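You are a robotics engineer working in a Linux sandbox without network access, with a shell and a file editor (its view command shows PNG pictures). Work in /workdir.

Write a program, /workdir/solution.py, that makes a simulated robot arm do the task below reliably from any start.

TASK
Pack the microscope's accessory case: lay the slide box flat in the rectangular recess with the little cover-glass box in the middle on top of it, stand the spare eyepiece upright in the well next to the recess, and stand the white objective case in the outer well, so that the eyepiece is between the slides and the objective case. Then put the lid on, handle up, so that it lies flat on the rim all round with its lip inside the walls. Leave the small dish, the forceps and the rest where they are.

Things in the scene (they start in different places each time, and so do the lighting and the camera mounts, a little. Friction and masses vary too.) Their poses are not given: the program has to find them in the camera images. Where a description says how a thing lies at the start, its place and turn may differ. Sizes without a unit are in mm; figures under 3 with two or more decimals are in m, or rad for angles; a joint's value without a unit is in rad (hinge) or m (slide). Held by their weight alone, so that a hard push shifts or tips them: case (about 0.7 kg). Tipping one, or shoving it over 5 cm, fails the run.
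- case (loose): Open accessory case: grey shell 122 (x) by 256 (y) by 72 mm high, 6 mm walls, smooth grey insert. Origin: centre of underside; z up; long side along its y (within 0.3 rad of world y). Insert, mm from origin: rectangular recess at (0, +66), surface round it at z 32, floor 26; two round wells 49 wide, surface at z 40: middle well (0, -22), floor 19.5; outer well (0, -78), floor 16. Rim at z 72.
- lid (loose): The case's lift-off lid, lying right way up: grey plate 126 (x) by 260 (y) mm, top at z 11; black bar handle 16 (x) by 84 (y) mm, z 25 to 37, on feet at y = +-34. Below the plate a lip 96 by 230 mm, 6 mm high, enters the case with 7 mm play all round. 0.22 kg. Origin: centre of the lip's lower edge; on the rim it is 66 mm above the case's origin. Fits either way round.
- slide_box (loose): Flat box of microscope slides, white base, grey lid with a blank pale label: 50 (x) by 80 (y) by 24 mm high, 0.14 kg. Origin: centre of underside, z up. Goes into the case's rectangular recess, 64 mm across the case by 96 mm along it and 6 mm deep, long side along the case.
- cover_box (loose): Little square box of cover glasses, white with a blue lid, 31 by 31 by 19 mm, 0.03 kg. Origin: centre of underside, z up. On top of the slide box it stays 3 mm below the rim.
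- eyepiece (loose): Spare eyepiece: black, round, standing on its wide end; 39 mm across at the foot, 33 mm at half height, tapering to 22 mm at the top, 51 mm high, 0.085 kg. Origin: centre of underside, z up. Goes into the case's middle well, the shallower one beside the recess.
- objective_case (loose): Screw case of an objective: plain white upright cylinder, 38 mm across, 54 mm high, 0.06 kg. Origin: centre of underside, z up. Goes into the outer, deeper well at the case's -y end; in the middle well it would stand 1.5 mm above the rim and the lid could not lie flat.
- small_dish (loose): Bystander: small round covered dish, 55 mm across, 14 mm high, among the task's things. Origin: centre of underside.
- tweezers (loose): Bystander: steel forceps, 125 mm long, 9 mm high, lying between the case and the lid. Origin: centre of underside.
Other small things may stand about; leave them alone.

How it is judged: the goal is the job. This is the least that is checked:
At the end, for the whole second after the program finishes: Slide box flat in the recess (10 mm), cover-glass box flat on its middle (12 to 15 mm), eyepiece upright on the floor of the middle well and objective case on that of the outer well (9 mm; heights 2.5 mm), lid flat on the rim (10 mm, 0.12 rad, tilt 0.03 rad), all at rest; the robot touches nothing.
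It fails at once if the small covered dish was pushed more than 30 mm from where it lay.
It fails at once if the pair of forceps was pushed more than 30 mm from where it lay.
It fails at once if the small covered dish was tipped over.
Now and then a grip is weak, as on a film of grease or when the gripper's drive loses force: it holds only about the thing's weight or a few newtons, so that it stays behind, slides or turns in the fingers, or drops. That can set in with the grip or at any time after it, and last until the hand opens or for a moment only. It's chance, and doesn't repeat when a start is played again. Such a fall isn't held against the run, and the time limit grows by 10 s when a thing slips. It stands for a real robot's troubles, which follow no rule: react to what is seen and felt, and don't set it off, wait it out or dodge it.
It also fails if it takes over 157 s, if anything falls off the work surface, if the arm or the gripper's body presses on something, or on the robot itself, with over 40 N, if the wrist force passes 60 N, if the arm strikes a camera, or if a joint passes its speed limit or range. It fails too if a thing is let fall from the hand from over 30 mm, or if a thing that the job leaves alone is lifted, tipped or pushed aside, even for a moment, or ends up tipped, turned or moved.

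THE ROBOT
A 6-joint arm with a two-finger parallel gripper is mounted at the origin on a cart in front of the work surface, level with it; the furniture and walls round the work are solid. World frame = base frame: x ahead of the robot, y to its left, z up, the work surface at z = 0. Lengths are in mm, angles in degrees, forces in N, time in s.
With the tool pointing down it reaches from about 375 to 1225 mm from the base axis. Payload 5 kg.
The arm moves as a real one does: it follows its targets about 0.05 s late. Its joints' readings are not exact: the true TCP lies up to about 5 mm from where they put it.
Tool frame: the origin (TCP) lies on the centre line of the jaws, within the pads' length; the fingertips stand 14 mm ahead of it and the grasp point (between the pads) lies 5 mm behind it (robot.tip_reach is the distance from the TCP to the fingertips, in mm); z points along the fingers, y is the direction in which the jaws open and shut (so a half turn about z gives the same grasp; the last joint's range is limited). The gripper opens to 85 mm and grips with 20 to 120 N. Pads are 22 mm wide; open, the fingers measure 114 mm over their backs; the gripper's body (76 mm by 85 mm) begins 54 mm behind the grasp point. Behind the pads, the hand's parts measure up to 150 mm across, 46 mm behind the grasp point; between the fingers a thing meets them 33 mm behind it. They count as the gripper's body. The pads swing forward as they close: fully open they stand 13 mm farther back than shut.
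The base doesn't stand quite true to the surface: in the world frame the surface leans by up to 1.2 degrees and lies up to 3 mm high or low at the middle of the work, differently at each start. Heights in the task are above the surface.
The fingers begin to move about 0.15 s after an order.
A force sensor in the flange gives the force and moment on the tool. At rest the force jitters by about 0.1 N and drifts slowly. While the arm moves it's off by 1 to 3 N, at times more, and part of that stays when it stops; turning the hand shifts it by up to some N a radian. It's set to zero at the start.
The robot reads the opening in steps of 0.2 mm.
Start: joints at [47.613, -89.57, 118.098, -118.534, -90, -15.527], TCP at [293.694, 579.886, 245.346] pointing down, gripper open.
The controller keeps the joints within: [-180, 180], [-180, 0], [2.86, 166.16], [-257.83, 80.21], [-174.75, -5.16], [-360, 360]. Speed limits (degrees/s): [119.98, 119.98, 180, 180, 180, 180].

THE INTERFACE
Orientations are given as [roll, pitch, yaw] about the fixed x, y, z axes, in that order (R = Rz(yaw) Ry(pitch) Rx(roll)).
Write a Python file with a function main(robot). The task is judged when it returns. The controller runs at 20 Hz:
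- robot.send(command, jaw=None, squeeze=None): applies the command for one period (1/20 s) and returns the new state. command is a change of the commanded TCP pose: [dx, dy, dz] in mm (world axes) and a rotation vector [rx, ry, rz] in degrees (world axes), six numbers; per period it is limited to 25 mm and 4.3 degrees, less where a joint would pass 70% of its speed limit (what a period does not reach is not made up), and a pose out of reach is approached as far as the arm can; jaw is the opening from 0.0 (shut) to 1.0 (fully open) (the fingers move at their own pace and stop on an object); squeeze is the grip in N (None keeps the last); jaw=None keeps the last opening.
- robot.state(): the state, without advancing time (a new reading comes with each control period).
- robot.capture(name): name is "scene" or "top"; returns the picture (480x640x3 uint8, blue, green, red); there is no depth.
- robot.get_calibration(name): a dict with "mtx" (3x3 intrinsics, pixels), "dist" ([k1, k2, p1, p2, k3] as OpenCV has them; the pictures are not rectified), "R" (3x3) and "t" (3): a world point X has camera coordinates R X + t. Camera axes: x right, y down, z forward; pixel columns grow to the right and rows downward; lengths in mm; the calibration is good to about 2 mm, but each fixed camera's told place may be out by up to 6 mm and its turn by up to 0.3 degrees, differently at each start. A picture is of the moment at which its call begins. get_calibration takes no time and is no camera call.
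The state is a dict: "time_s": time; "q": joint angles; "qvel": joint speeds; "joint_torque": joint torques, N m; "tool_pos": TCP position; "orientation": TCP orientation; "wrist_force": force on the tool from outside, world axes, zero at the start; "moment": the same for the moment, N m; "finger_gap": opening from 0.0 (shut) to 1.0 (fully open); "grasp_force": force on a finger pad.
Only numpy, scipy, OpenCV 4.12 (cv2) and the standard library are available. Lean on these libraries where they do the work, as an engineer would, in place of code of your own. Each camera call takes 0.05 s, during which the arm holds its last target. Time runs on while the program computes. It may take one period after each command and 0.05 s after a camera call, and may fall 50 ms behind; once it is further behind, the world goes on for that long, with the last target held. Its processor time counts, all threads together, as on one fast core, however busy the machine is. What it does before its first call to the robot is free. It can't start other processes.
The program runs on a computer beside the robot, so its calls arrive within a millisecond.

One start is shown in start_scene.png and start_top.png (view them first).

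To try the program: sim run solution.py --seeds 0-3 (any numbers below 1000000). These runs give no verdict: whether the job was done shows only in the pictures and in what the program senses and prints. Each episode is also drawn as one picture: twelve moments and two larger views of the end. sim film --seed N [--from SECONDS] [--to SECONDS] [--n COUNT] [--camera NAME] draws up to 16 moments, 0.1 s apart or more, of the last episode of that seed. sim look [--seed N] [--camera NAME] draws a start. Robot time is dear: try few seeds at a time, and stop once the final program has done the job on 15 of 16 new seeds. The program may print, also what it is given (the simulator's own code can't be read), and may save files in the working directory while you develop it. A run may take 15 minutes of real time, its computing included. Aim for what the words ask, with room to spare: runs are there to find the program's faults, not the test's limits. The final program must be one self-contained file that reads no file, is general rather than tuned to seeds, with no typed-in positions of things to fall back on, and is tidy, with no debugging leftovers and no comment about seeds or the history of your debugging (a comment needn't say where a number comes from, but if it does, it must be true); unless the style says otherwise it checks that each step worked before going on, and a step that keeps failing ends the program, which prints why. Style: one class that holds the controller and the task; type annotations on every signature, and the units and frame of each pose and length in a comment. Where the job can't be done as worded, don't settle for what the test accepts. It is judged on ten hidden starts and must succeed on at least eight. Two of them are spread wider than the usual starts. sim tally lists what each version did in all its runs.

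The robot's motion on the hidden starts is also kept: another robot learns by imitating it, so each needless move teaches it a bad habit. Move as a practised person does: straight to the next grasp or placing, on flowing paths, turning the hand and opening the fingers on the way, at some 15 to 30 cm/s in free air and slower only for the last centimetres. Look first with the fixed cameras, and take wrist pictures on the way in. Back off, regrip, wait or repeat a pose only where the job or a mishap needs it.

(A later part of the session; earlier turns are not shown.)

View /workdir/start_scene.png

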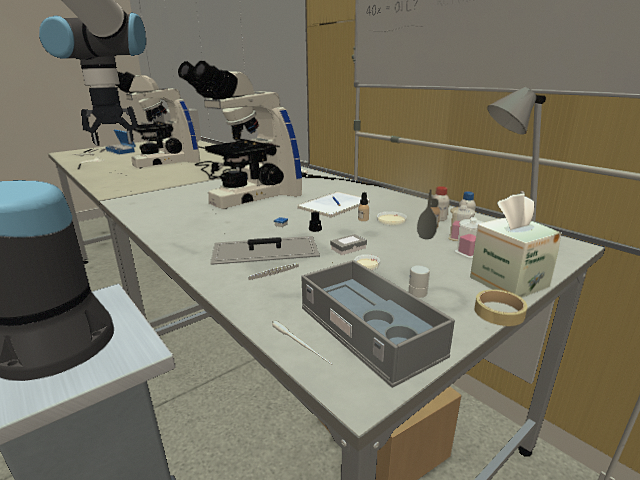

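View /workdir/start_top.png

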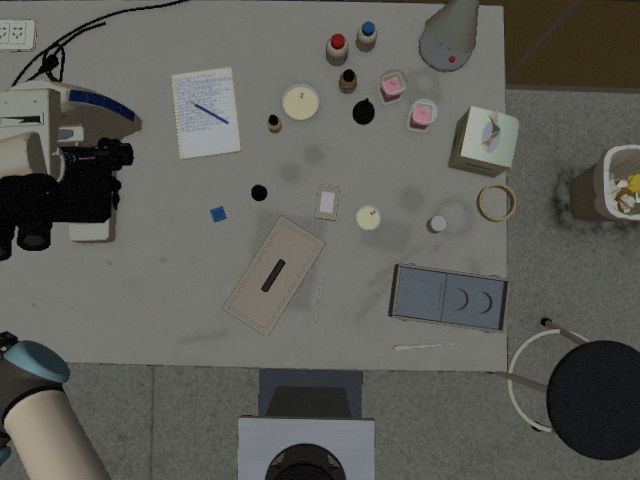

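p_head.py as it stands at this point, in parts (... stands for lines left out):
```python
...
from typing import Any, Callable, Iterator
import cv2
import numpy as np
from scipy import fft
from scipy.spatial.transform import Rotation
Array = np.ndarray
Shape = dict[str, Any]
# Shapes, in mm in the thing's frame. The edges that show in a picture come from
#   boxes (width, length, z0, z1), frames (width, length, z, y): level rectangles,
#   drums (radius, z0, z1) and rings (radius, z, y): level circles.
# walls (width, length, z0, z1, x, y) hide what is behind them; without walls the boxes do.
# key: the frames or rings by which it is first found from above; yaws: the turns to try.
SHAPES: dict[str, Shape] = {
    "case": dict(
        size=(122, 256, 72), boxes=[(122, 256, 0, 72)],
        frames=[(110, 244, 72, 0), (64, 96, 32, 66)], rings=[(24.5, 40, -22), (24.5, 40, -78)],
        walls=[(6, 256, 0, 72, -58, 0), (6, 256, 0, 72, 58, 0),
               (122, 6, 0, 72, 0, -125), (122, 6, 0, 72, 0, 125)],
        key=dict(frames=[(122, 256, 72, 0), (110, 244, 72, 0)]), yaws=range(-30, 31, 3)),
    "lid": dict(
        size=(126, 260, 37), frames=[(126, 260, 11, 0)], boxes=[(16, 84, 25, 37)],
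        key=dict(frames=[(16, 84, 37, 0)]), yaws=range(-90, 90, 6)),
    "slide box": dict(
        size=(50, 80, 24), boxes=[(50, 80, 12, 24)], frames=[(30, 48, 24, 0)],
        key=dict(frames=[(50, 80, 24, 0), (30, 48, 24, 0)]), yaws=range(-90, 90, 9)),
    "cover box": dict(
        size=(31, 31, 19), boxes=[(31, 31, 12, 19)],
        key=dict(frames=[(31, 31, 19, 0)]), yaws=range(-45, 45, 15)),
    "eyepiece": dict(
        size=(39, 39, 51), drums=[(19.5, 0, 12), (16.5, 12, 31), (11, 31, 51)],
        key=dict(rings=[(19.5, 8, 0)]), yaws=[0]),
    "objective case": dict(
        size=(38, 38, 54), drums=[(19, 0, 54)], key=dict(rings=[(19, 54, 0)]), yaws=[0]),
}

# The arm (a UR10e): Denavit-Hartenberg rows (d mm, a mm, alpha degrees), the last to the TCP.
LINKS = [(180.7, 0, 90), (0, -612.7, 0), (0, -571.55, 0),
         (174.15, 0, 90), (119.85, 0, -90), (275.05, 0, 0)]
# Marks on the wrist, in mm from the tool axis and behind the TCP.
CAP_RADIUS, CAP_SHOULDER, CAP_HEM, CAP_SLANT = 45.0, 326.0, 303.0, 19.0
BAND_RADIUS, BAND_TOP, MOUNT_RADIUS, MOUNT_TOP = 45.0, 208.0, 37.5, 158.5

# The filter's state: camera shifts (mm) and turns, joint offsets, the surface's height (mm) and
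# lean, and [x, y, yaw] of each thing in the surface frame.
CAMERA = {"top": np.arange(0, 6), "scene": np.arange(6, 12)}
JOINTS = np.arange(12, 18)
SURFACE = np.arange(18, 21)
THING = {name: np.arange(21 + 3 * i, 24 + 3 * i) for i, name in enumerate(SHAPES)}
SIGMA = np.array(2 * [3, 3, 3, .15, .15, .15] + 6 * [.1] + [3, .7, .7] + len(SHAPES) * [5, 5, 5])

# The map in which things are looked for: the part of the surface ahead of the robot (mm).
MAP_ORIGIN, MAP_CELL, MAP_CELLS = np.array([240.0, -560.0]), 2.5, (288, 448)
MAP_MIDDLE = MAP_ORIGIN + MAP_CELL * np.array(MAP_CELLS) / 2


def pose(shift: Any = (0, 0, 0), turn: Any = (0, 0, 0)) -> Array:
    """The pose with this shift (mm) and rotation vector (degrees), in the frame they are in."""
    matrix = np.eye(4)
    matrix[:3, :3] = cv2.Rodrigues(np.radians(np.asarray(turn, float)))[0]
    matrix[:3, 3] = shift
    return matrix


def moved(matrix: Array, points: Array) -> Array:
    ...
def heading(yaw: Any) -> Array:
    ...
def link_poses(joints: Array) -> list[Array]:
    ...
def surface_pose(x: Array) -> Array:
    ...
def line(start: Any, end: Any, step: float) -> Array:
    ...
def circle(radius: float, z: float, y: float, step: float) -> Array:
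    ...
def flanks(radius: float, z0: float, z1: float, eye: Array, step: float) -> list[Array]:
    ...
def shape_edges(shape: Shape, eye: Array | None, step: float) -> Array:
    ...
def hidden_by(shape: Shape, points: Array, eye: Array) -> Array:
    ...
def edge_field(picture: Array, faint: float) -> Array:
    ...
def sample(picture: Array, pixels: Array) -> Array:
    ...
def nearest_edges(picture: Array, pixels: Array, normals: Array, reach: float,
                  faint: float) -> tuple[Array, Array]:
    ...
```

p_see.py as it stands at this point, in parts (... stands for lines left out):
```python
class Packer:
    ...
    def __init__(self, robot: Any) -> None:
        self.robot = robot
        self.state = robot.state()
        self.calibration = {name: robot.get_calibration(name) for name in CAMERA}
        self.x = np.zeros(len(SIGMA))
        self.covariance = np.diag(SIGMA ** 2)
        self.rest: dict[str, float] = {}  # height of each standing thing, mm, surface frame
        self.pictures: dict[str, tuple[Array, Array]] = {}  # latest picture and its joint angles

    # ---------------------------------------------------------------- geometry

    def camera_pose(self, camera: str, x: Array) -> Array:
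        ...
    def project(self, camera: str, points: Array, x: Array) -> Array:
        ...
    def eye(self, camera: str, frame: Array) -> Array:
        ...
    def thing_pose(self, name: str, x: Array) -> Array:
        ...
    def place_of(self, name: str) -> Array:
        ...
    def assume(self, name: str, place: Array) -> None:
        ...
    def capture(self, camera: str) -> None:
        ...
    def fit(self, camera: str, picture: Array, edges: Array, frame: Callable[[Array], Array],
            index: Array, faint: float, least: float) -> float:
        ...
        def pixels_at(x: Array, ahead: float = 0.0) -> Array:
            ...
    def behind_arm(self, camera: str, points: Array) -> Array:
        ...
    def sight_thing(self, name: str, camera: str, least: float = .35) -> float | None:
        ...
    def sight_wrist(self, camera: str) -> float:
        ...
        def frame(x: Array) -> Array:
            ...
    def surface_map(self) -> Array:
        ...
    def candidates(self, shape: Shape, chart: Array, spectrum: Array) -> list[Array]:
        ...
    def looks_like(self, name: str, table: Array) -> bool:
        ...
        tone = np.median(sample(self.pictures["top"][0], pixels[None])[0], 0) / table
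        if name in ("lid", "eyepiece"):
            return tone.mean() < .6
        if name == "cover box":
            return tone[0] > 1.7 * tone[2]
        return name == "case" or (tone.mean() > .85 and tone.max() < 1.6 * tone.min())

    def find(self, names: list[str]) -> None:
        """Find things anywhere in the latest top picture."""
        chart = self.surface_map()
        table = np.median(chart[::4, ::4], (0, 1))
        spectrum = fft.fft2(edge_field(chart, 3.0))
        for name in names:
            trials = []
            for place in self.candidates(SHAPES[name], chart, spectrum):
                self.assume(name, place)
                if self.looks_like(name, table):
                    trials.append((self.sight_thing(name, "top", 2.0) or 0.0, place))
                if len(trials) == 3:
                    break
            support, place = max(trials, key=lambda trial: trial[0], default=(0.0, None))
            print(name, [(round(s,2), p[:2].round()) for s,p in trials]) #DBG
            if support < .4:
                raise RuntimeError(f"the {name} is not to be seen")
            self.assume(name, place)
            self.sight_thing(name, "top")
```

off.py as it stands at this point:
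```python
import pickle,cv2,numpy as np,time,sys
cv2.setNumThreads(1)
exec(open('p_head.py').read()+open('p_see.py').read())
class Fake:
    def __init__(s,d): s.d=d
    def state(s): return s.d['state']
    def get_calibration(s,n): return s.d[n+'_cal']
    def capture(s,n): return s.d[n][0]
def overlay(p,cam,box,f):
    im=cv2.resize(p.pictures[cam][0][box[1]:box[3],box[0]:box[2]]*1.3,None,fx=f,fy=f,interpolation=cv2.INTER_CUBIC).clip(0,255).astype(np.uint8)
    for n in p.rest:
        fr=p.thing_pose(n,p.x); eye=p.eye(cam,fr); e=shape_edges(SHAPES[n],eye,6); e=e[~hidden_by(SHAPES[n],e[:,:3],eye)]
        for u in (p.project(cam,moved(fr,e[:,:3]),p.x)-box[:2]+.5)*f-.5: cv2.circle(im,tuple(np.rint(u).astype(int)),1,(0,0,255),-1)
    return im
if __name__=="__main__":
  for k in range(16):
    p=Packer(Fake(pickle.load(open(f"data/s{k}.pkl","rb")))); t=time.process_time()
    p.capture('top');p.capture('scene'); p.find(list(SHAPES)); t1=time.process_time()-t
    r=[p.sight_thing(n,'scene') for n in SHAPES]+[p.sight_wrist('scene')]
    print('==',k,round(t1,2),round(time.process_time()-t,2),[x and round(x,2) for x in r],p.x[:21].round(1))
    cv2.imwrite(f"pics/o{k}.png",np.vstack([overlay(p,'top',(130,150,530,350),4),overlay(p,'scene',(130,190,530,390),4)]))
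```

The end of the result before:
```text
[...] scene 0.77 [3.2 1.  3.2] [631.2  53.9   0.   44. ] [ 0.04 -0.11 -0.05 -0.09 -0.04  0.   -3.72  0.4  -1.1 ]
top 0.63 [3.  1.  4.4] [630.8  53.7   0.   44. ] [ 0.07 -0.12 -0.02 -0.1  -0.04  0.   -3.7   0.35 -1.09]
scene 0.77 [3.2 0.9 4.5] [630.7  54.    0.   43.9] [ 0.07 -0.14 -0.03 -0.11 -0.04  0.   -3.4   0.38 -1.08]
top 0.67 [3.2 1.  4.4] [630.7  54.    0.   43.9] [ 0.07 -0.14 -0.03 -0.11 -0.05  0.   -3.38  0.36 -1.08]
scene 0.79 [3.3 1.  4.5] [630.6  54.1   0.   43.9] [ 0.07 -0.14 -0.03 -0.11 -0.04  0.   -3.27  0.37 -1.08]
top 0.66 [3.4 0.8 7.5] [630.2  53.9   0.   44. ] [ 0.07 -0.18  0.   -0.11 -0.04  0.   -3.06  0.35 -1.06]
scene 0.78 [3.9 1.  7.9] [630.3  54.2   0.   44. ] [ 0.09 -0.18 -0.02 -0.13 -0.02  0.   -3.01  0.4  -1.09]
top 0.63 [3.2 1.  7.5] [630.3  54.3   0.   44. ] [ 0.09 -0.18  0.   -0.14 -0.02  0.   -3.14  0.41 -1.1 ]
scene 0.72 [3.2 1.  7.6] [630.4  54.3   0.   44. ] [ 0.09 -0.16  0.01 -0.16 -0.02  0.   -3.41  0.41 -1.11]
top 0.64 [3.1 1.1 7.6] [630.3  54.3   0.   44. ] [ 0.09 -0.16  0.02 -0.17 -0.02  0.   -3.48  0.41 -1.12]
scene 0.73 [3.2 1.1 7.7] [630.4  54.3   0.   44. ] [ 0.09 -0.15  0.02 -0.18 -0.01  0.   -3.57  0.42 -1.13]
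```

```bash
cd /workdir; python3 - <<'E'
s=open('p_head.py').read()
s=s.replace("boxes=[(122, 256, 0, 72)]","boxes=[(120.5, 255, 0, 71.5)]").replace("frames=[(110, 244, 72, 0), (64, 96, 32, 66)]","frames=[(110, 244, 71.5, 0), (64, 96, 32, 66)]")
s=s.replace("""walls=[(6, 256, 0, 72, -58, 0), (6, 256, 0, 72, 58, 0),
               (122, 6, 0, 72, 0, -125), (122, 6, 0, 72, 0, 125)]""","""walls=[(5, 255, 0, 71.5, -57.5, 0), (5, 255, 0, 71.5, 57.5, 0),
               (120, 5, 0, 71.5, 0, -125), (120, 5, 0, 71.5, 0, 125)]""")
s=s.replace("(31, 31, 12, 19)","(31, 31, 14, 19)").replace("[(19.5, 0, 12), (16.5, 12, 31), (11, 31, 51)]","[(18.7, 0, 12), (16.5, 12, 28), (11, 28, 51)]").replace("rings=[(19.5, 8, 0)]","rings=[(19, 8, 0)]").replace("drums=[(19, 0, 54)]","drums=[(18.4, 0, 54)]")
s=s.replace("45.0, 326.0, 303.0, 19.0","45.5, 318.0, 303.0, 22.0").replace("45.0, 208.0, 37.5","44.7, 207.0, 37.3")
s=s.replace('''

def pose(shift''','''
# The job, in order. seat: where the thing's origin goes (mm, case frame); width: across the jaws
# (mm); tips: height of the fingertips above its origin (mm); turn: its symmetry (degrees);
# play: how far from its seat it may end up (mm).
JOBS: dict[str, dict[str, Any]] = {
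    "slide box": dict(seat=(0, 66, 26), width=50, tips=11, turn=180, play=7),
    "cover box": dict(seat=(0, 66, 50), width=31, tips=5, turn=90, play=7),
    "eyepiece": dict(seat=(0, -22, 19.5), width=33, tips=24, turn=10, play=7),
    "objective case": dict(seat=(0, -78, 16), width=38, tips=29, turn=10, play=7),
    "lid": dict(seat=(0, 0, 66), width=16, tips=17, turn=180, play=7),
}

PERIOD = .05
SPEED, TOUCH_SPEED, ACCELERATION = 280.0, 15.0, 800.0  # mm/s, mm/s, mm/s^2
TURN_SPEED = 75.0  # degrees/s
CRUISE, BEND = 112.0, 36.0  # height of the lowest thing carried, and size of the corners, mm
STROKE = 85.0  # the jaws' full opening, mm
SQUEEZE, TOUCH = 30.0, 5.0  # grip, and the push that counts as contact, N


def pose(shift''',1)
s+='''
def hand_pose(position: Any, jaw_yaw: float) -> Array:
    """Tool pose, pointing down, with the jaws moving along `jaw_yaw` (mm, surface frame)."""
    return pose(position, (0, 0, jaw_yaw + 90)) @ pose(turn=(180, 0, 0))


def jaw_yaw_of(tool: Array) -> float:
    """Angle from the x axis of the direction in which the jaws of a tool pose move."""
    return float(np.degrees(np.arctan2(tool[1, 1], tool[0, 1])))


def wrapped(angle: Any, period: float) -> Any:
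    """The angle nearest to zero that equals `angle` up to whole periods."""
    return (angle + period / 2) % period - period / 2


def pad_setback(gap: float) -> float:
    """How much farther back (mm) the pads stand at this opening (mm) than when shut."""
    return 57.2 - float(np.sqrt(57.5 ** 2 - (gap / 2 - 5.5) ** 2))


def rounded(corners: list[Array]) -> Array:
    """Points 0.5 mm apart along a polyline (mm, any frame) whose corners are rounded off."""
    points, u = [corners[0]], np.linspace(0, 1, 40)[:, None]
    for a, b, c in zip(corners, corners[1:], corners[2:]):
        p, q = (b + (e - b) * min(.5, BEND / (np.linalg.norm(e - b) + 1e-9)) for e in (a, c))
        points += list((1 - u) ** 2 * p + 2 * u * (1 - u) * b + u ** 2 * q)
    points = np.array(points + [corners[-1]])
    way = np.r_[0, np.cumsum(np.linalg.norm(np.diff(points, axis=0), axis=1))]
    even = np.linspace(0, way[-1], int(2 * way[-1]) + 5)
    return np.column_stack([np.interp(even, way, axis) for axis in points.T])


def trajectory(start: Array, via: list[Array], goal: Array, creep: float) -> Iterator[Array]:
    """One tool pose a period from `start` past the points `via` to `goal` (mm, surface frame).
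    The hand turns between the first and the last of `via`, and creeps the last `creep` mm."""
    points = rounded([start[:3, 3], *via, goal[:3, 3]])
    step = max(np.linalg.norm(points[1] - points[0]), 1e-4)
    way = step * np.arange(len(points))
    first, last = 0.0, way[-1]
    if via:
        first = max(np.linalg.norm(via[0] - points[0]) - BEND, 0)
        last -= max(np.linalg.norm(via[-1] - points[-1]) - BEND, 0)
    share = np.clip((way - first) / max(last - first, step), 0, 1)
    share = share - np.sin(2 * np.pi * share) / (4 * np.pi) * (1 + np.cos(np.pi * share) ** 2)
    turn = Rotation.from_matrix(goal[:3, :3] @ start[:3, :3].T).as_rotvec(degrees=True)

    bend = np.linalg.norm(np.gradient(np.gradient(points, axis=0), axis=0), axis=1) / step ** 2
    turning = np.abs(np.gradient(share)) * np.linalg.norm(turn) / step
    left = way[-1] - way
    limit = np.min([np.full(len(way), SPEED), np.sqrt(ACCELERATION / (bend + 1e-9)),
                    TURN_SPEED / (turning + 1e-9),
                    TOUCH_SPEED + 5 * np.maximum(left - creep, 0)], 0) ** 2
    limit[[0, -1]] = 0
    ramp = 2 * ACCELERATION * way
    limit = np.minimum.accumulate(limit - ramp) + ramp
    speed = np.sqrt(np.maximum(np.minimum.accumulate((limit + ramp)[::-1])[::-1] - ramp, 0))
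    times = np.r_[0, np.cumsum(2 * step / (speed[1:] + speed[:-1]))]
    for now in np.arange(PERIOD, times[-1] + PERIOD, PERIOD):
        tool = pose(turn=turn * np.interp(now, times, share)) @ start
        tool[:3, 3] = [np.interp(now, times, axis) for axis in points.T]
        yield tool

'''
s=s.replace("share = share - np.sin(2 * np.pi * share) / (4 * np.pi) * (1 + np.cos(np.pi * share) ** 2)","share = share ** 2 * (3 - 2 * share)")
open('p_head.py','w').write(s)
s=open('p_see.py').read()
s=s.replace('''its joint angles
''','''its joint angles
        self.command = self.reported_pose()  # the controller's target, world frame as reported
        self.clutter = np.zeros(MAP_CELLS, bool)  # cells of the surface map that are taken
''',1)
s=s.replace('''        spectrum = fft.fft2(edge_field(chart, 3.0))
''','''        spectrum = fft.fft2(edge_field(chart, 3.0))
        self.clutter = np.abs(edge_field(chart, 8.0)) > .3
''')
s=s.replace('''                    trials.append((self.sight_thing(name, "top", 2.0) or 0.0, place))
''','''                    support = self.sight_thing(name, "top", 2.0) or 0.0
                    trials.append((support - .5 * self.crowding(name), place))
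''')
s=s.replace('''    def find(self''','''    def footprint(self, name: str, margin: float) -> Array:
        """The cells of the surface map that a thing covers as seen from above, and `margin` mm
        round it."""
        width, length, height = SHAPES[name]["size"]
        edges = shape_edges(dict(frames=[(width, length, 0, 0), (width, length, height, 0)])
                            if "boxes" in SHAPES[name] else
                            dict(rings=[(width / 2, 0, 0), (width / 2, height, 0)]), None, 2.0)
        place = self.place_of(name)
        points = moved(pose(place[:3], (0, 0, place[3])), edges[:, :3])
        eye = self.eye("top", surface_pose(self.x))
        flat = eye[:2] + (points[:, :2] - eye[:2]) * eye[2] / (eye[2] - points[:, 2:])
        hull = cv2.convexHull(np.rint((flat - MAP_ORIGIN) / MAP_CELL).astype(np.int32)[:, ::-1])
        cells = cv2.fillConvexPoly(np.zeros(MAP_CELLS, np.uint8), hull, 1)
        return cv2.polylines(cells, [hull], True, 1, max(round(2 * margin / MAP_CELL), 1)) > 0

    def crowding(self, name: str) -> float:
        """The share of a narrow strip round a thing that is not bare surface."""
        strip = self.footprint(name, 12) & ~self.footprint(name, 6)
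        return float(self.clutter[strip].mean()) if strip.any() else 1.0

    def find(self''')
open('p_see.py','w').write(s)
E
cat > p_act.py <<'E'

    # ---------------------------------------------------------------- moving

    def reported_pose(self) -> Array:
        """World pose of the tool as the robot reports it."""
        turn = Rotation.from_euler("xyz", self.state["orientation"], degrees=True)
        return pose(self.state["tool_pos"], turn.as_rotvec(degrees=True))

    def surface_to_command(self) -> Array:
        """The matrix that turns a true tool pose in the surface frame into the one to command."""
        joints = self.state["q"]
        true = link_poses(joints + self.x[JOINTS])[5]
        return link_poses(joints)[5] @ np.linalg.inv(true) @ surface_pose(self.x)

    def tool(self) -> Array:
        """The commanded pose of the tool in the surface frame."""
        return np.linalg.inv(self.surface_to_command()) @ self.command

    def gap(self) -> float:
        """The opening of the jaws, mm."""
        return STROKE * self.state["finger_gap"]

    def step(self, tool: Array | None = None, gap: float | None = None) -> None:
        """One period towards a tool pose (surface frame) and an opening (mm); None: as before."""
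        target = self.command if tool is None else self.surface_to_command() @ tool
        turn = Rotation.from_matrix(target[:3, :3] @ self.command[:3, :3].T)
        change = [*(target - self.command)[:3, 3], *turn.as_rotvec(degrees=True)]
        self.state = self.robot.send(change, None if gap is None else gap / STROKE, SQUEEZE)
        self.command = target

    def move(self, via: list[Array], goal: Array, gap: float | None = None, creep: float = 0.0,
             holding: bool = False) -> str:
        """Move past the points `via` to the tool pose `goal` (mm, surface frame), setting the
        jaws to `gap` mm once clear of the things. Returns "arrived", or why it stopped short:
        "touched" or, if holding a thing, "lost"."""
        pushes = [self.state["wrist_force"][2]]
        held = self.gap()
        for tool in trajectory(self.tool(), via, goal, creep):
            clear = tool[2, 3] > CRUISE - BEND / 2
            self.step(tool, gap if clear else None)
            if holding and self.gap() < held / 2:
                return "lost"
            pushes.append(self.state["wrist_force"][2])
            coming_down = np.linalg.norm((goal - tool)[:2, 3]) < 3
            if coming_down and pushes[-1] - np.median(pushes[-8:]) > TOUCH:
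                return "touched"
        return "arrived"

    def arch(self, goal: Array, hang: float) -> list[Array]:
        """The corners (mm, surface frame) of a path up, across and down to the tool pose `goal`,
        for a load whose underside hangs `hang` mm below the TCP."""
        return [np.r_[end[:2, 3], max(CRUISE + hang, end[2, 3])] for end in (self.tool(), goal)]

    def calibrate(self) -> None:
        """Take a picture with each camera and learn from them where the wrist really is."""
        for camera in CAMERA:
            self.capture(camera)
            self.sight_wrist(camera)

    # ---------------------------------------------------------------- the task

    def tip_reach(self, gap: float) -> float:
        """How far (mm) the fingertips stand ahead of the TCP at this opening (mm)."""
        return self.robot.tip_reach - pad_setback(gap)

    def plan_grasp(self, name: str) -> tuple[float, float]:
        """The direction of the jaws (degrees, surface frame) and their opening (mm) that leave
        the fingers room beside a thing and need little turning."""
        job, place = JOBS[name], self.place_of(name)
        opening = min(SHAPES[name]["size"][0] if name != "lid" else 24, STROKE) + 18
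        now = jaw_yaw_of(self.tool())
        yaws = now + wrapped(place[3] + np.arange(0, 180, job["turn"]) - now, 180)
        taken = self.clutter & ~self.footprint(name, 7)
        for other in self.rest.keys() - {name}:
            taken |= self.footprint(other, 0)
        room = MAP_CELL * cv2.distanceTransform(np.uint8(~taken), cv2.DIST_L2, 3)

        def room_at(reach: float) -> Array:
            """Least room (mm) along the backs of the fingers, `reach` mm from the middle."""
            spots = np.stack([side * reach * heading(yaws) + across * heading(yaws + 90)
                              for side in (-1, 1) for across in (-12, 0, 12)], 1)
            return sample(room, ((place[:2] + spots - MAP_ORIGIN) / MAP_CELL)[..., ::-1]).min(1)

        turning = np.abs(yaws - now) + np.abs(wrapped(yaws - self.place_of("case")[3], 180))
        merit = (np.minimum(room_at(opening / 2 + 14), 14)
                 + np.minimum(room_at(opening / 2 + 33), 14) - turning / 60)
        return float(yaws[np.argmax(merit)]), opening

    def grasp_pose(self, name: str, jaw_yaw: float) -> Array:
        """The tool pose (surface frame) at which a standing thing is gripped."""
        job = JOBS[name]
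        hang = job["tips"] + self.tip_reach(job["width"])
        return hand_pose(self.place_of(name)[:3] + (0, 0, hang), jaw_yaw)

    def enter(self, name: str) -> None:
        """Bring the hand from its start to above the first thing, and calibrate it there."""
        jaw_yaw, opening = self.plan_grasp(name)
        goal = self.grasp_pose(name, jaw_yaw)
        start = self.tool()[:3, 3]
        above = np.r_[goal[:2, 3], CRUISE + BEND]
        goal[2, 3] = CRUISE - BEND / 3
        # Tall things stand beside the start, so the hand comes in over the near edge.
        edge = np.array([start[0] + 60, max(start[1] - 240, goal[1, 3]), (start[2] + above[2]) / 2])
        self.move([edge, above], goal, opening)
        self.calibrate()

    def pick(self, name: str) -> bool:
        """Go to a thing and grip it. Returns whether it is between the fingers."""
        jaw_yaw, opening = self.plan_grasp(name)
        goal = self.grasp_pose(name, jaw_yaw)
        far = np.linalg.norm((goal - self.tool())[:2, 3]) > 15
        if self.move(self.arch(goal, self.robot.tip_reach) if far else [], goal,
                     opening) != "arrived":
            return False
        self.step(gap=0.0)
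        self.calibrate()
        for _ in range(20):
            before = self.gap()
            self.step()
            if abs(self.gap() - before) < .3 and self.gap() < opening - 5:
                break
        return self.gap() > JOBS[name]["width"] / 2

    def seat_of(self, name: str) -> Array:
        """The place where a thing belongs."""
        case = self.place_of("case")
        return np.r_[moved(pose(case[:3], (0, 0, case[3])), np.array(JOBS[name]["seat"])), case[3]]

    def put(self, name: str) -> str:
        """Carry the thing in the hand to its seat and let go of it there."""
        start, seat = self.tool(), self.seat_of(name)
        hang = start[2, 3] - self.rest.pop(name)
        now = jaw_yaw_of(start)
        goal = hand_pose(seat[:3] + (0, 0, hang - 6), now + wrapped(seat[3] - now, 180))
        outcome = self.move(self.arch(goal, hang), goal, creep=9, holding=True)
        print(name, outcome, "gap", self.gap(), "early", self.tool()[2, 3] - hang - seat[2]) #DBG
        self.step(gap=self.gap() + 13)
        self.calibrate()
        self.step()
        self.step()
        self.assume(name, seat)
        return outcome

    def run(self) -> None:
        """Do the whole job."""
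        for camera in CAMERA:
            self.capture(camera)
        self.find(list(SHAPES))
        for name in SHAPES:
            self.sight_thing(name, "scene")
        self.sight_wrist("scene")
        self.enter(next(iter(JOBS)))
        for name in JOBS:
            if not self.pick(name):
                raise RuntimeError("missed")
            self.put(name)
        goal = self.tool()
        goal[2, 3] += 60
        self.move([], goal)


def main(robot: Any) -> None:
    """Pack the case; a step that keeps failing ends the program with the reason."""
    cv2.setNumThreads(1)
    try:
        Packer(robot).run()
    except RuntimeError as error:
        print(f"Stopped: {error}")
E
cat > p_dev.py <<'E'

import pickle,time
class Rec:
    def __init__(s,r): s.r=r; s.log=[]; s.shots=[]; s.tip_reach=r.tip_reach; s.p=None
    def state(s): return s.r.state()
    def get_calibration(s,n): return s.r.get_calibration(n)
    def capture(s,n):
        st=s.r.state(); im=s.r.capture(n); s.shots.append((n,st,im)); return im
    def send(s,c,j=None,q=None):
        st=s.r.send(c,j,q); s.log.append((np.array(c),j,st,s.p.x.copy())); return st
def main(robot):
    cv2.setNumThreads(1)
    r=Rec(robot); p=r.p=Packer(r)
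    try:
        p.run(); print("DONE",p.state['time_s'])
        n=len(r.log)
        if FINAL_LOOK:
            g=p.tool(); g[:3,3]=(330,-330,190) if g[1,3]>0 else (400,-420,190)
            p.move([],g); p.capture('top'); p.capture('scene')
    except RuntimeError as e: print("Stopped:",e)
    finally:
        c={n:r.get_calibration(n) for n in CAMERA}
        key=int(abs(c['top']['t'][1])*1000)%100000
        pickle.dump(dict(cal=c,log=r.log,shots=r.shots,x=p.x),open(f"data/run_{key}.pkl","wb")); print("key",key)
FINAL_LOOK=False
E
cat > build.sh <<'E'
cat p_head.py p_see.py p_act.py | grep -v '#DBG' > solution.py
cat p_head.py p_see.py p_act.py p_dev.py > dev.py
E
sh build.sh; sed -i "s/+open('p_see.py').read())/+open('p_see.py').read()+open('p_act.py').read())/" off.py; OMP_NUM_THREADS=1 python3 off.py | grep -E '^(obj|eye|case|==)' | cut -c1-130|head -70; sed -i '/print(name, \[(round/d' p_see.py; sh build.sh; sim run dev.py --seeds 3
```

```text
case [(0.73, array([418., 281.])), (0.44, array([ 453., -271.])), (0.42, array([432., 338.]))]
eyepiece [(0.97, array([622.,  47.])), (0.7, array([855.,  92.])), (0.43, array([ 592., -117.]))]
objective case [(0.82, array([657., 268.])), (0.39, array([ 863., -255.])), (0.27, array([583., 487.]))]
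== 0 0.26 0.29 [0.67, 0.78, 0.88, 0.86, 0.91, 0.87, 0.79] [ 1.2  1.5  0.8 -0.1 -0.  -0.  -0.5  1.6  5.9 -0.2  0.  -0.3 -0.1 -0.
case [(0.68, array([ 447., -195.])), (0.3, array([388., 167.])), (0.17, array([ 331., -310.]))]
eyepiece [(0.96, array([559., 238.])), (0.75, array([838.,  97.])), (0.37, array([ 579., -179.]))]
objective case [(0.8, array([638.,  14.])), (0.44, array([ 854., -245.])), (0.33, array([571., 489.]))]
== 1 0.25 0.28 [0.75, 0.8, 0.91, None, 0.91, 0.83, 0.84] [ 1.8 -0.3  3.2  0.1  0.1  0.  -4.7 -1.6  5.5 -0.1 -0.   0.1  0.1 -0.1
case [(0.68, array([495., 173.])), (0.39, array([514., 240.])), (0.18, array([900., -16.]))]
eyepiece [(0.98, array([ 669., -147.])), (0.71, array([850.,  92.])), (0.42, array([679.,  64.]))]
objective case [(0.8, array([ 584., -261.])), (0.31, array([ 865., -254.])), (0.29, array([582., 488.]))]
== 2 0.25 0.28 [0.75, 0.79, 0.84, 0.82, 0.89, 0.83, 0.83] [ 1.2  1.2  3.3 -0.  -0.  -0.1  1.6 -1.8  2.4 -0.1  0.2 -0.1 -0.  -0.1
case [(0.8, array([ 482., -297.])), (0.52, array([452., 240.])), (0.65, array([ 480., -269.]))]
eyepiece [(0.97, array([684., -50.])), (0.75, array([845.,  87.])), (0.37, array([609., 258.]))]
objective case [(0.84, array([ 598., -250.])), (0.24, array([ 485., -375.])), (0.39, array([ 860., -260.]))]
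== 3 0.24 0.27 [0.73, 0.8, 0.78, 0.82, 0.84, None, 0.75] [-1.8  1.6  3.2  0.1 -0.   0.1  3.9 -1.7 -2.2 -0.   0.   0.1  0.  -0.
case [(0.72, array([466., 184.])), (0.44, array([ 504., -275.])), (0.43, array([482., 246.]))]
eyepiece [(0.97, array([564., -92.])), (0.46, array([659., 253.])), (0.76, array([840.,  94.]))]
objective case [(0.86, array([ 636., -133.])), (0.44, array([ 852., -250.])), (0.27, array([573., 484.]))]
== 4 0.25 0.28 [0.75, 0.75, 0.81, 0.88, 0.8, 0.82, 0.82] [ 2.1  0.3 -2.3  0.1  0.  -0.1 -1.3 -0.5  6.6 -0.1  0.1  0.1  0.   0.
case [(0.57, array([ 435., -248.])), (0.36, array([ 426., -315.])), (0.16, array([897., -16.]))]
eyepiece [(0.89, array([ 594., -371.])), (0.43, array([ 679., -212.])), (0.71, array([850.,  92.]))]
objective case [(0.86, array([589., 138.])), (0.39, array([ 855., -254.])), (0.27, array([579., 483.]))]
== 5 0.25 0.28 [0.73, 0.66, 0.89, 0.89, 0.86, 0.77, 0.83] [ 2.4 -0.8  1.6 -0.  -0.1 -0.3 -3.5 -2.2  0.9 -0.1  0.3  0.   0.  -0.
case [(0.66, array([432., 237.])), (0.4, array([437., 301.])), (0.14, array([896., -28.]))]
eyepiece [(0.97, array([622.,  72.])), (0.74, array([843.,  92.])), (0.57, array([942., -82.]))]
objective case [(0.84, array([ 649., -275.])), (0.47, array([ 858., -254.])), (0.28, array([573., 481.]))]
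== 6 0.26 0.29 [0.69, 0.67, 0.86, 0.87, 0.92, 0.84, 0.83] [ 0.2 -0.4  1.6  0.   0.   0.1  2.3  2.9  1.1 -0.2  0.1  0.   0.1 -0.
case [(0.59, array([ 474., -240.])), (0.6, array([ 478., -212.])), (0.35, array([ 462., -313.]))]
seed 3: ran (34.35 s, 0.3 s of it while the program computed)
  peaks (forces smoothed over 0.04 s; joint_speed as a share of its limit): {'wrist_N': 53.84, 'joint_speed': 0.5}
  printed:
    slide box touched gap 49.049180327868854 early -0.8647350966095502
    cover box touched gap 30.21779859484778 early -0.22053747395975876
    eyepiece lost gap 7.007025761124122 early 42.5410188850371
    objective case touched gap 36.56791569086651 early -0.5022134409409063
    lid touched gap 14.889929742388759 early 4.930967377749823
    DONE 33.05
    key 63691
seed 3 drawn, picture: /workdir/pics/film_18_3.png
1 run
Traceback (most recent call last):
  File "/workdir/off.py", line 18, in <module>
    p.capture('top');p.capture('scene'); p.find(list(SHAPES)); t1=time.process_time()-t
                                         ~~~~~~^^^^^^^^^^^^^^
  File "<string>", line 517, in find
RuntimeError: the lid is not to be seen
```

View /workdir/pics/film_18_3.png

```bash
cd /workdir; cat > lg.py <<'E'
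import pickle,sys,numpy as np
d=pickle.load(open(f"data/run_{sys.argv[1]}.pkl","rb"))
for c,j,s,x in d['log']:
    if float(sys.argv[2])<=s['time_s']<=float(sys.argv[3]): print("%.2f"%s['time_s'],c[[0,1,2,5]].round(1),j and round(j*85),s['tool_pos'].round(1),s['wrist_force'].round(1),"gap %.1f gf %.1f"%(s['finger_gap']*85,s['grasp_force']))
E
cat > pl.py <<'E'
import pickle,sys,numpy as np,cv2
d=pickle.load(open(f"data/run_{sys.argv[1]}.pkl","rb")); L=[l[2] for l in d['log']]
t=np.array([s['time_s'] for s in L]); P=np.array([s['tool_pos'] for s in L])
ch=[("z",P[:,2],0,250),("speed",np.r_[0,np.linalg.norm(np.diff(P,axis=0),axis=1)/np.diff(t)],0,350),("Fz",[s['wrist_force'][2] for s in L],-10,40),("Fxy",[np.hypot(*s['wrist_force'][:2]) for s in L],0,20),("gap",[85*s['finger_gap'] for s in L],0,85),("gf",[s['grasp_force'] for s in L],0,60)]
im=np.full((1200,1900,3),255,np.uint8)
for k in range(int(t[-1])+1):
    x=int(k/t[-1]*1880); cv2.line(im,(x,0),(x,1200),(225,)*3); cv2.putText(im,str(k),(x,1195),0,.4,0)
for i,(n,v,a,b) in enumerate(ch):
    cv2.polylines(im,[np.int32(np.c_[t/t[-1]*1880,i*195+190-(np.array(v)-a)/(b-a)*185])],False,(200,0,0)); cv2.putText(im,f"{n} {a}..{b}",(5,i*195+20),0,.6,0); cv2.line(im,(0,i*195+190),(1900,i*195+190),(150,)*3)
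cv2.imwrite("pics/pl.png",im)
E
python3 pl.py 63691
```

View /workdir/pics/pl.png

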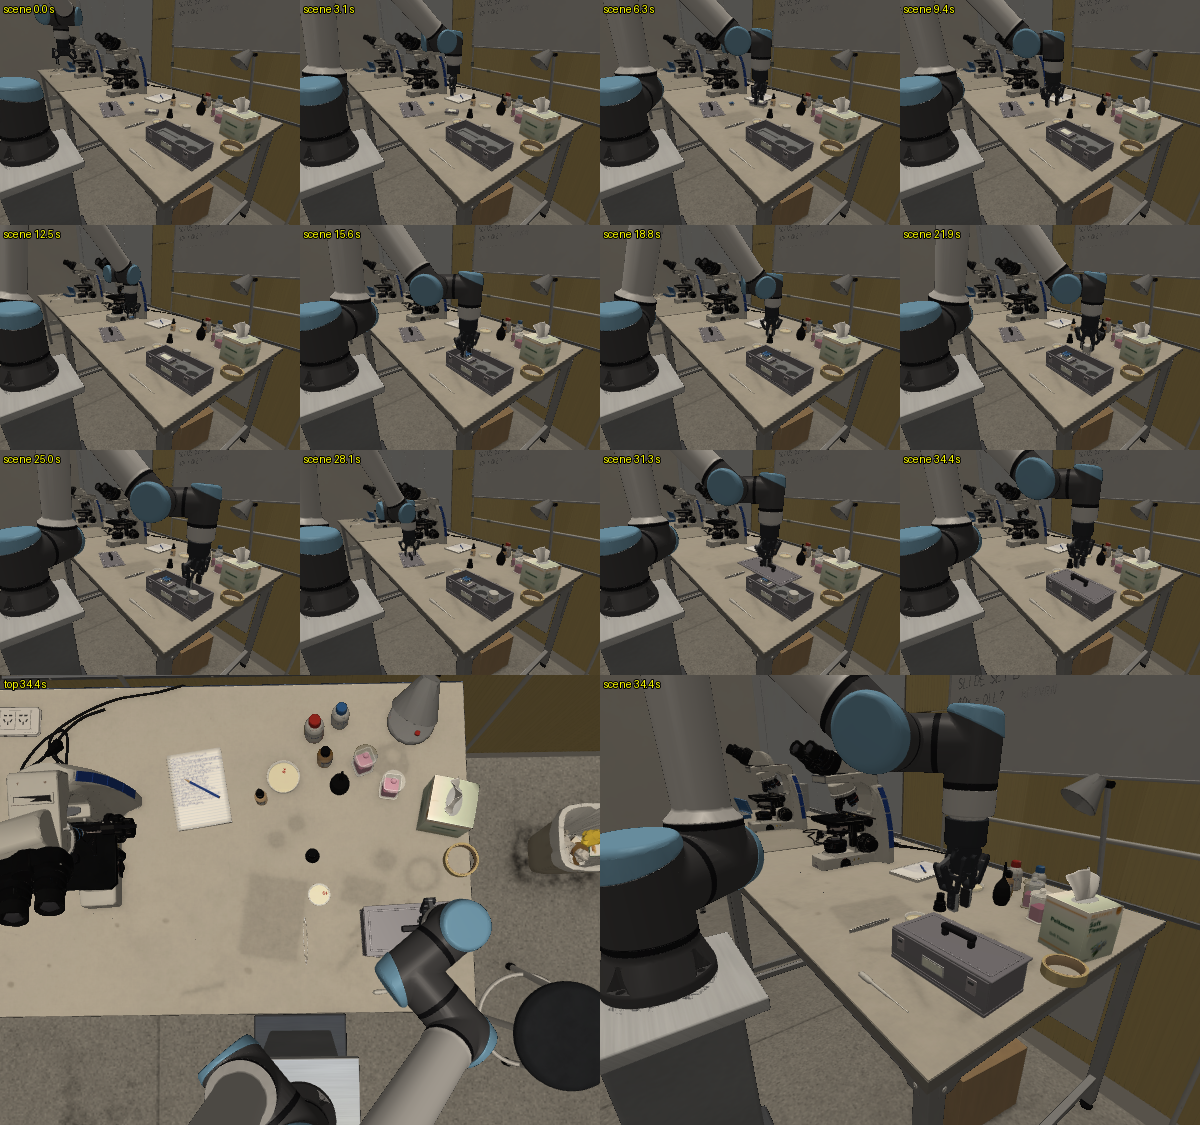

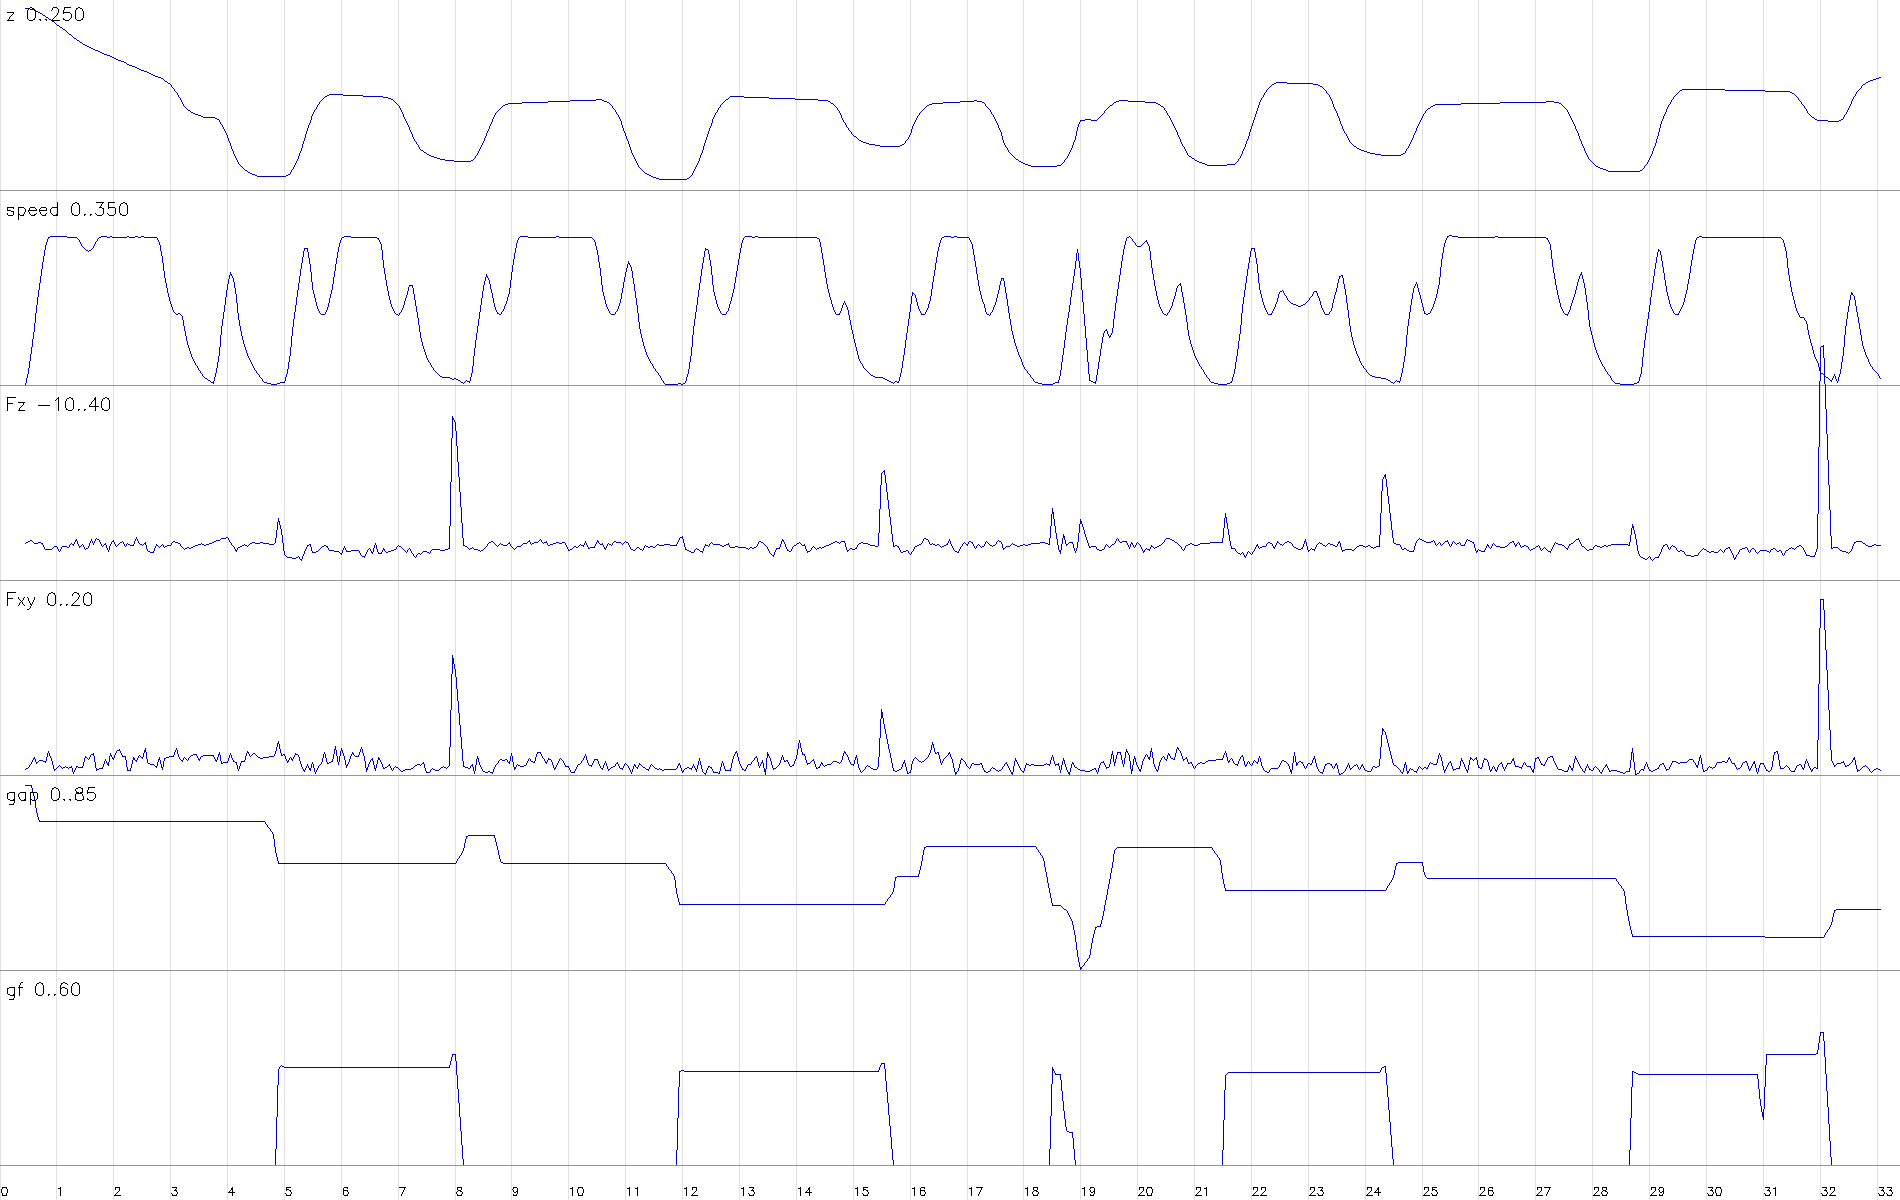

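```bash
cd /workdir; for w in "4.5 5.2" "7.6 8.4" "18.2 19.1" "30.8 31.2" "31.8 32.3"; do python3 lg.py 63691 $w; echo; done
```

```text
4.50 [ 0.   0.  -1.1 -0. ] None [629.9  53.   19.5] [-2.2 -0.2 -0. ] gap 68.1 gf 0.0
4.55 [ 0.   0.  -0.7 -0. ] None [629.9  53.   18.5] [-1.9 -0.1 -0.2] gap 68.1 gf 0.0
4.60 [ 0.   0.  -0.3  0. ] None [630.   53.   17.9] [-1.7 -0.5  0. ] gap 68.1 gf 0.0
4.65 [0. 0. 0. 0.] 0.0 [630.   53.1  17.6] [-1.9  0.2 -0.1] gap 68.1 gf 0.0
4.80 [0. 0. 0. 0.] None [630.   53.   17.7] [-2.   0.1 -0.3] gap 62.2 gf 0.0
4.85 [0. 0. 0. 0.] None [630.   53.   17.7] [-2.2  0.7  0.2] gap 55.0 gf 0.1
4.90 [0. 0. 0. 0.] None [630.1  53.   17.8] [-3.6  0.2  6.6] gap 49.0 gf 30.9
4.95 [0. 0. 0. 0.] None [630.3  53.   18. ] [-2.1  0.5  3.2] gap 49.0 gf 32.4
5.00 [-0. -0.  1. -0.] None [630.1  53.   18.1] [-2.3 -0.1 -3.2] gap 49.0 gf 31.8
5.05 [-0. -0.  3. -0.] None [629.8  53.   19.2] [-1.3 -0.3 -4. ] gap 49.0 gf 31.8
5.10 [-0.1 -0.   5.  -0. ] None [629.6  53.   22.3] [-1.6 -1.  -3.9] gap 49.0 gf 31.8
5.15 [-0.1 -0.1  7.  -0. ] None [629.4  53.   27.5] [-1.6 -0.2 -4.1] gap 49.0 gf 31.8
5.20 [-0.1 -0.1  9.  -0. ] None [629.3  52.9  34.7] [-2.3 -0.3 -4.3] gap 49.0 gf 31.8

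7.60 [ 0.   0.  -1.4  0. ] None [ 479.  -234.    44.9] [-0.6 -0.4 -1.7] gap 49.0 gf 31.8
7.65 [ 0.   0.  -1.1  0. ] None [ 479.1 -234.    43.6] [-0.4 -0.3 -1.8] gap 49.0 gf 31.8
7.70 [ 0.   0.  -0.8  0. ] None [ 479.1 -234.1   42.7] [-0.5 -0.1 -1.7] gap 49.0 gf 31.8
7.75 [ 0.   0.  -0.7  0. ] None [ 479.1 -234.1   41.8] [-0.6  0.2 -2. ] gap 49.0 gf 31.8
7.80 [ 0.   0.  -0.7  0. ] None [ 479.2 -234.1   41.1] [-0.8 -0.5 -2. ] gap 49.0 gf 31.8
7.85 [ 0.   0.  -0.7  0. ] None [ 479.2 -234.1   40.4] [-0.6 -0.3 -1.8] gap 49.0 gf 31.8
7.90 [ 0.   0.  -0.7  0. ] None [ 479.2 -234.1   39.7] [-1.  -0.2 -1.5] gap 49.0 gf 31.8
7.95 [ 0.   0.  -0.7  0. ] None [ 479.4 -234.2   39.2] [-9.4  8.9 34.1] gap 49.0 gf 35.9
8.00 [0. 0. 0. 0.] 62 [ 479.9 -234.7   39.2] [-8.2  7.5 32.2] gap 49.0 gf 35.7
8.15 [0. 0. 0. 0.] None [ 479.6 -234.4   38.8] [-0.9  0.1 -0.8] gap 55.0 gf 0.0
8.20 [0. 0. 0. 0.] None [ 479.4 -234.2   38.5] [-0.8 -0.2 -1. ] gap 61.3 gf 0.0
8.25 [-0. -0.  1. -0.] None [ 479.3 -234.1   38.6] [-0.7  0.1 -1.6] gap 62.0 gf 0.0
8.30 [-0. -0.  3.  0.] None [ 479.1 -234.1   39.9] [-1.2  0.1 -1.1] gap 62.0 gf 0.0
8.35 [-0.1 -0.1  5.   0. ] None [ 479. -234.   43.] [-0.1 -0.  -1.8] gap 62.0 gf 0.0
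8.40 [-0.1 -0.1  7.   0. ] None [ 478.9 -234.1   48.2] [-1.  -1.7 -1.6] gap 62.0 gf 0.0

18.20 [0. 0. 0. 0.] 0.0 [681.7 -46.5  32.1] [ 0.3 -0.9 -0. ] gap 56.9 gf 0.0
18.35 [0. 0. 0. 0.] None [681.8 -46.5  32.2] [ 0.5 -0.8  0.2] gap 51.2 gf 0.0
18.40 [0. 0. 0. 0.] None [681.8 -46.5  32.2] [ 0.5 -1.1 -0. ] gap 43.8 gf 0.0
18.45 [0. 0. 0. 0.] None [681.8 -46.5  32.2] [ 0.7 -0.8 -0.3] gap 36.3 gf 0.0
18.50 [0. 0. 0. 0.] None [681.8 -46.5  32.2] [-1.9 -0.8  9.3] gap 29.6 gf 31.5
18.55 [0. 0. 0. 0.] None [682.  -46.6  32.4] [-0.3 -1.   3.7] gap 29.6 gf 29.3
18.60 [-0. -0.  1.  0.] None [681.9 -46.5  32.5] [ 0.9 -0.9 -1.4] gap 29.6 gf 29.2
18.65 [-0. -0.  3.  0.] None [681.6 -46.5  33.6] [ 0.2 -0.2 -2.8] gap 29.6 gf 29.2
18.70 [-0.1 -0.   5.   0. ] None [681.5 -46.5  36.8] [-1.6  0.9  2.4] gap 28.5 gf 19.0
18.75 [-0.1 -0.1  7.   0. ] None [681.5 -46.6  42.1] [-0.7  0.  -0.6] gap 27.4 gf 11.3
18.80 [-0.1 -0.1  9.  -0. ] None [681.3 -46.7  49.4] [-0.1  0.   0. ] gap 25.0 gf 10.6
18.85 [-0.2 -0.1 11.   0. ] None [681.2 -46.7  58.7] [-1.3 -0.5  0.2] gap 21.7 gf 10.5
18.90 [-0.2 -0.1 13.   0. ] None [681.  -46.8  70. ] [ 0.8 -0.1 -2.7] gap 14.9 gf 0.0
18.95 [-0.2 -0.1 13.   0. ] None [680.8 -46.9  82.8] [ 0.6  0.4 -1. ] gap 7.0 gf 0.0
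19.00 [0. 0. 0. 0.] 20 [681.5 -47.2  93.5] [ 0.3 -0.4  6.2] gap 0.4 gf 0.0

30.80 [  0.7 -13.9  -0.1   0.6] None [466.8 -95.4 134.2] [-0.6  0.8 -1.5] gap 15.3 gf 29.5
30.85 [  0.7 -14.   -0.1   0.6] None [ 467.5 -109.4  134.1] [-0.2  1.4 -1.8] gap 15.3 gf 29.5
30.90 [  0.7 -14.   -0.1   0.6] None [ 468.3 -123.4  134. ] [ 0.   0.2 -2.9] gap 15.3 gf 29.4
30.95 [  0.7 -14.   -0.1   0.5] None [ 469.  -137.3  133.9] [-1.   0.7 -2.1] gap 15.5 gf 19.9
31.00 [  0.7 -14.   -0.1   0.5] None [ 469.8 -151.3  133.8] [ 0.6  1.1 -2. ] gap 15.5 gf 14.9
31.05 [  0.7 -14.   -0.1   0.5] None [ 470.5 -165.2  133.7] [ 0.2 -0.4 -2.1] gap 14.9 gf 35.9
31.10 [  0.7 -14.   -0.1   0.5] None [ 471.3 -179.1  133.6] [ 0.2 -0.3 -2.5] gap 14.9 gf 35.9
31.15 [  0.7 -14.   -0.1   0.4] None [ 472.  -193.1  133.5] [-0.5 -0.1 -1.8] gap 14.9 gf 35.9
31.20 [  0.7 -14.   -0.1   0.4] None [ 472.8 -207.1  133.4] [-1.5  1.9 -1.4] gap 14.9 gf 35.9

31.80 [ 0.1  0.  -3.8  0. ] None [ 478.2 -300.8  103.3] [-1.2  0.1 -3.4] gap 14.9 gf 35.9
31.85 [ 0.1  0.  -3.   0. ] None [ 478.3 -300.6   99.5] [-0.4 -0.  -3.6] gap 14.9 gf 35.9
31.90 [ 0.   0.  -2.3  0. ] None [ 478.4 -300.6   96.7] [-0.2  0.8 -3.6] gap 14.9 gf 35.9
31.95 [ 0.   0.  -1.8 -0. ] None [ 478.4 -300.6   94.5] [-0.1  0.6 -1.3] gap 14.9 gf 36.1
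32.00 [ 0.   0.  -1.4 -0. ] None [ 479.  -301.2   93.6] [-12.8  14.   52.8] gap 14.9 gf 42.9
32.05 [0. 0. 0. 0.] 28 [ 479.7 -301.9   93.6] [-12.6  14.1  53.3] gap 14.9 gf 42.9
32.20 [0. 0. 0. 0.] None [ 479.3 -301.4   92.9] [-1.3  1.1 -1.4] gap 20.8 gf 0.0
32.25 [0. 0. 0. 0.] None [ 478.8 -300.9   92.2] [-0.9  0.1 -1.2] gap 27.2 gf 0.0
32.30 [-0. -0.  1. -0.] None [ 478.6 -300.7   92.1] [-1.2  0.3 -1.1] gap 27.8 gf 0.0
```

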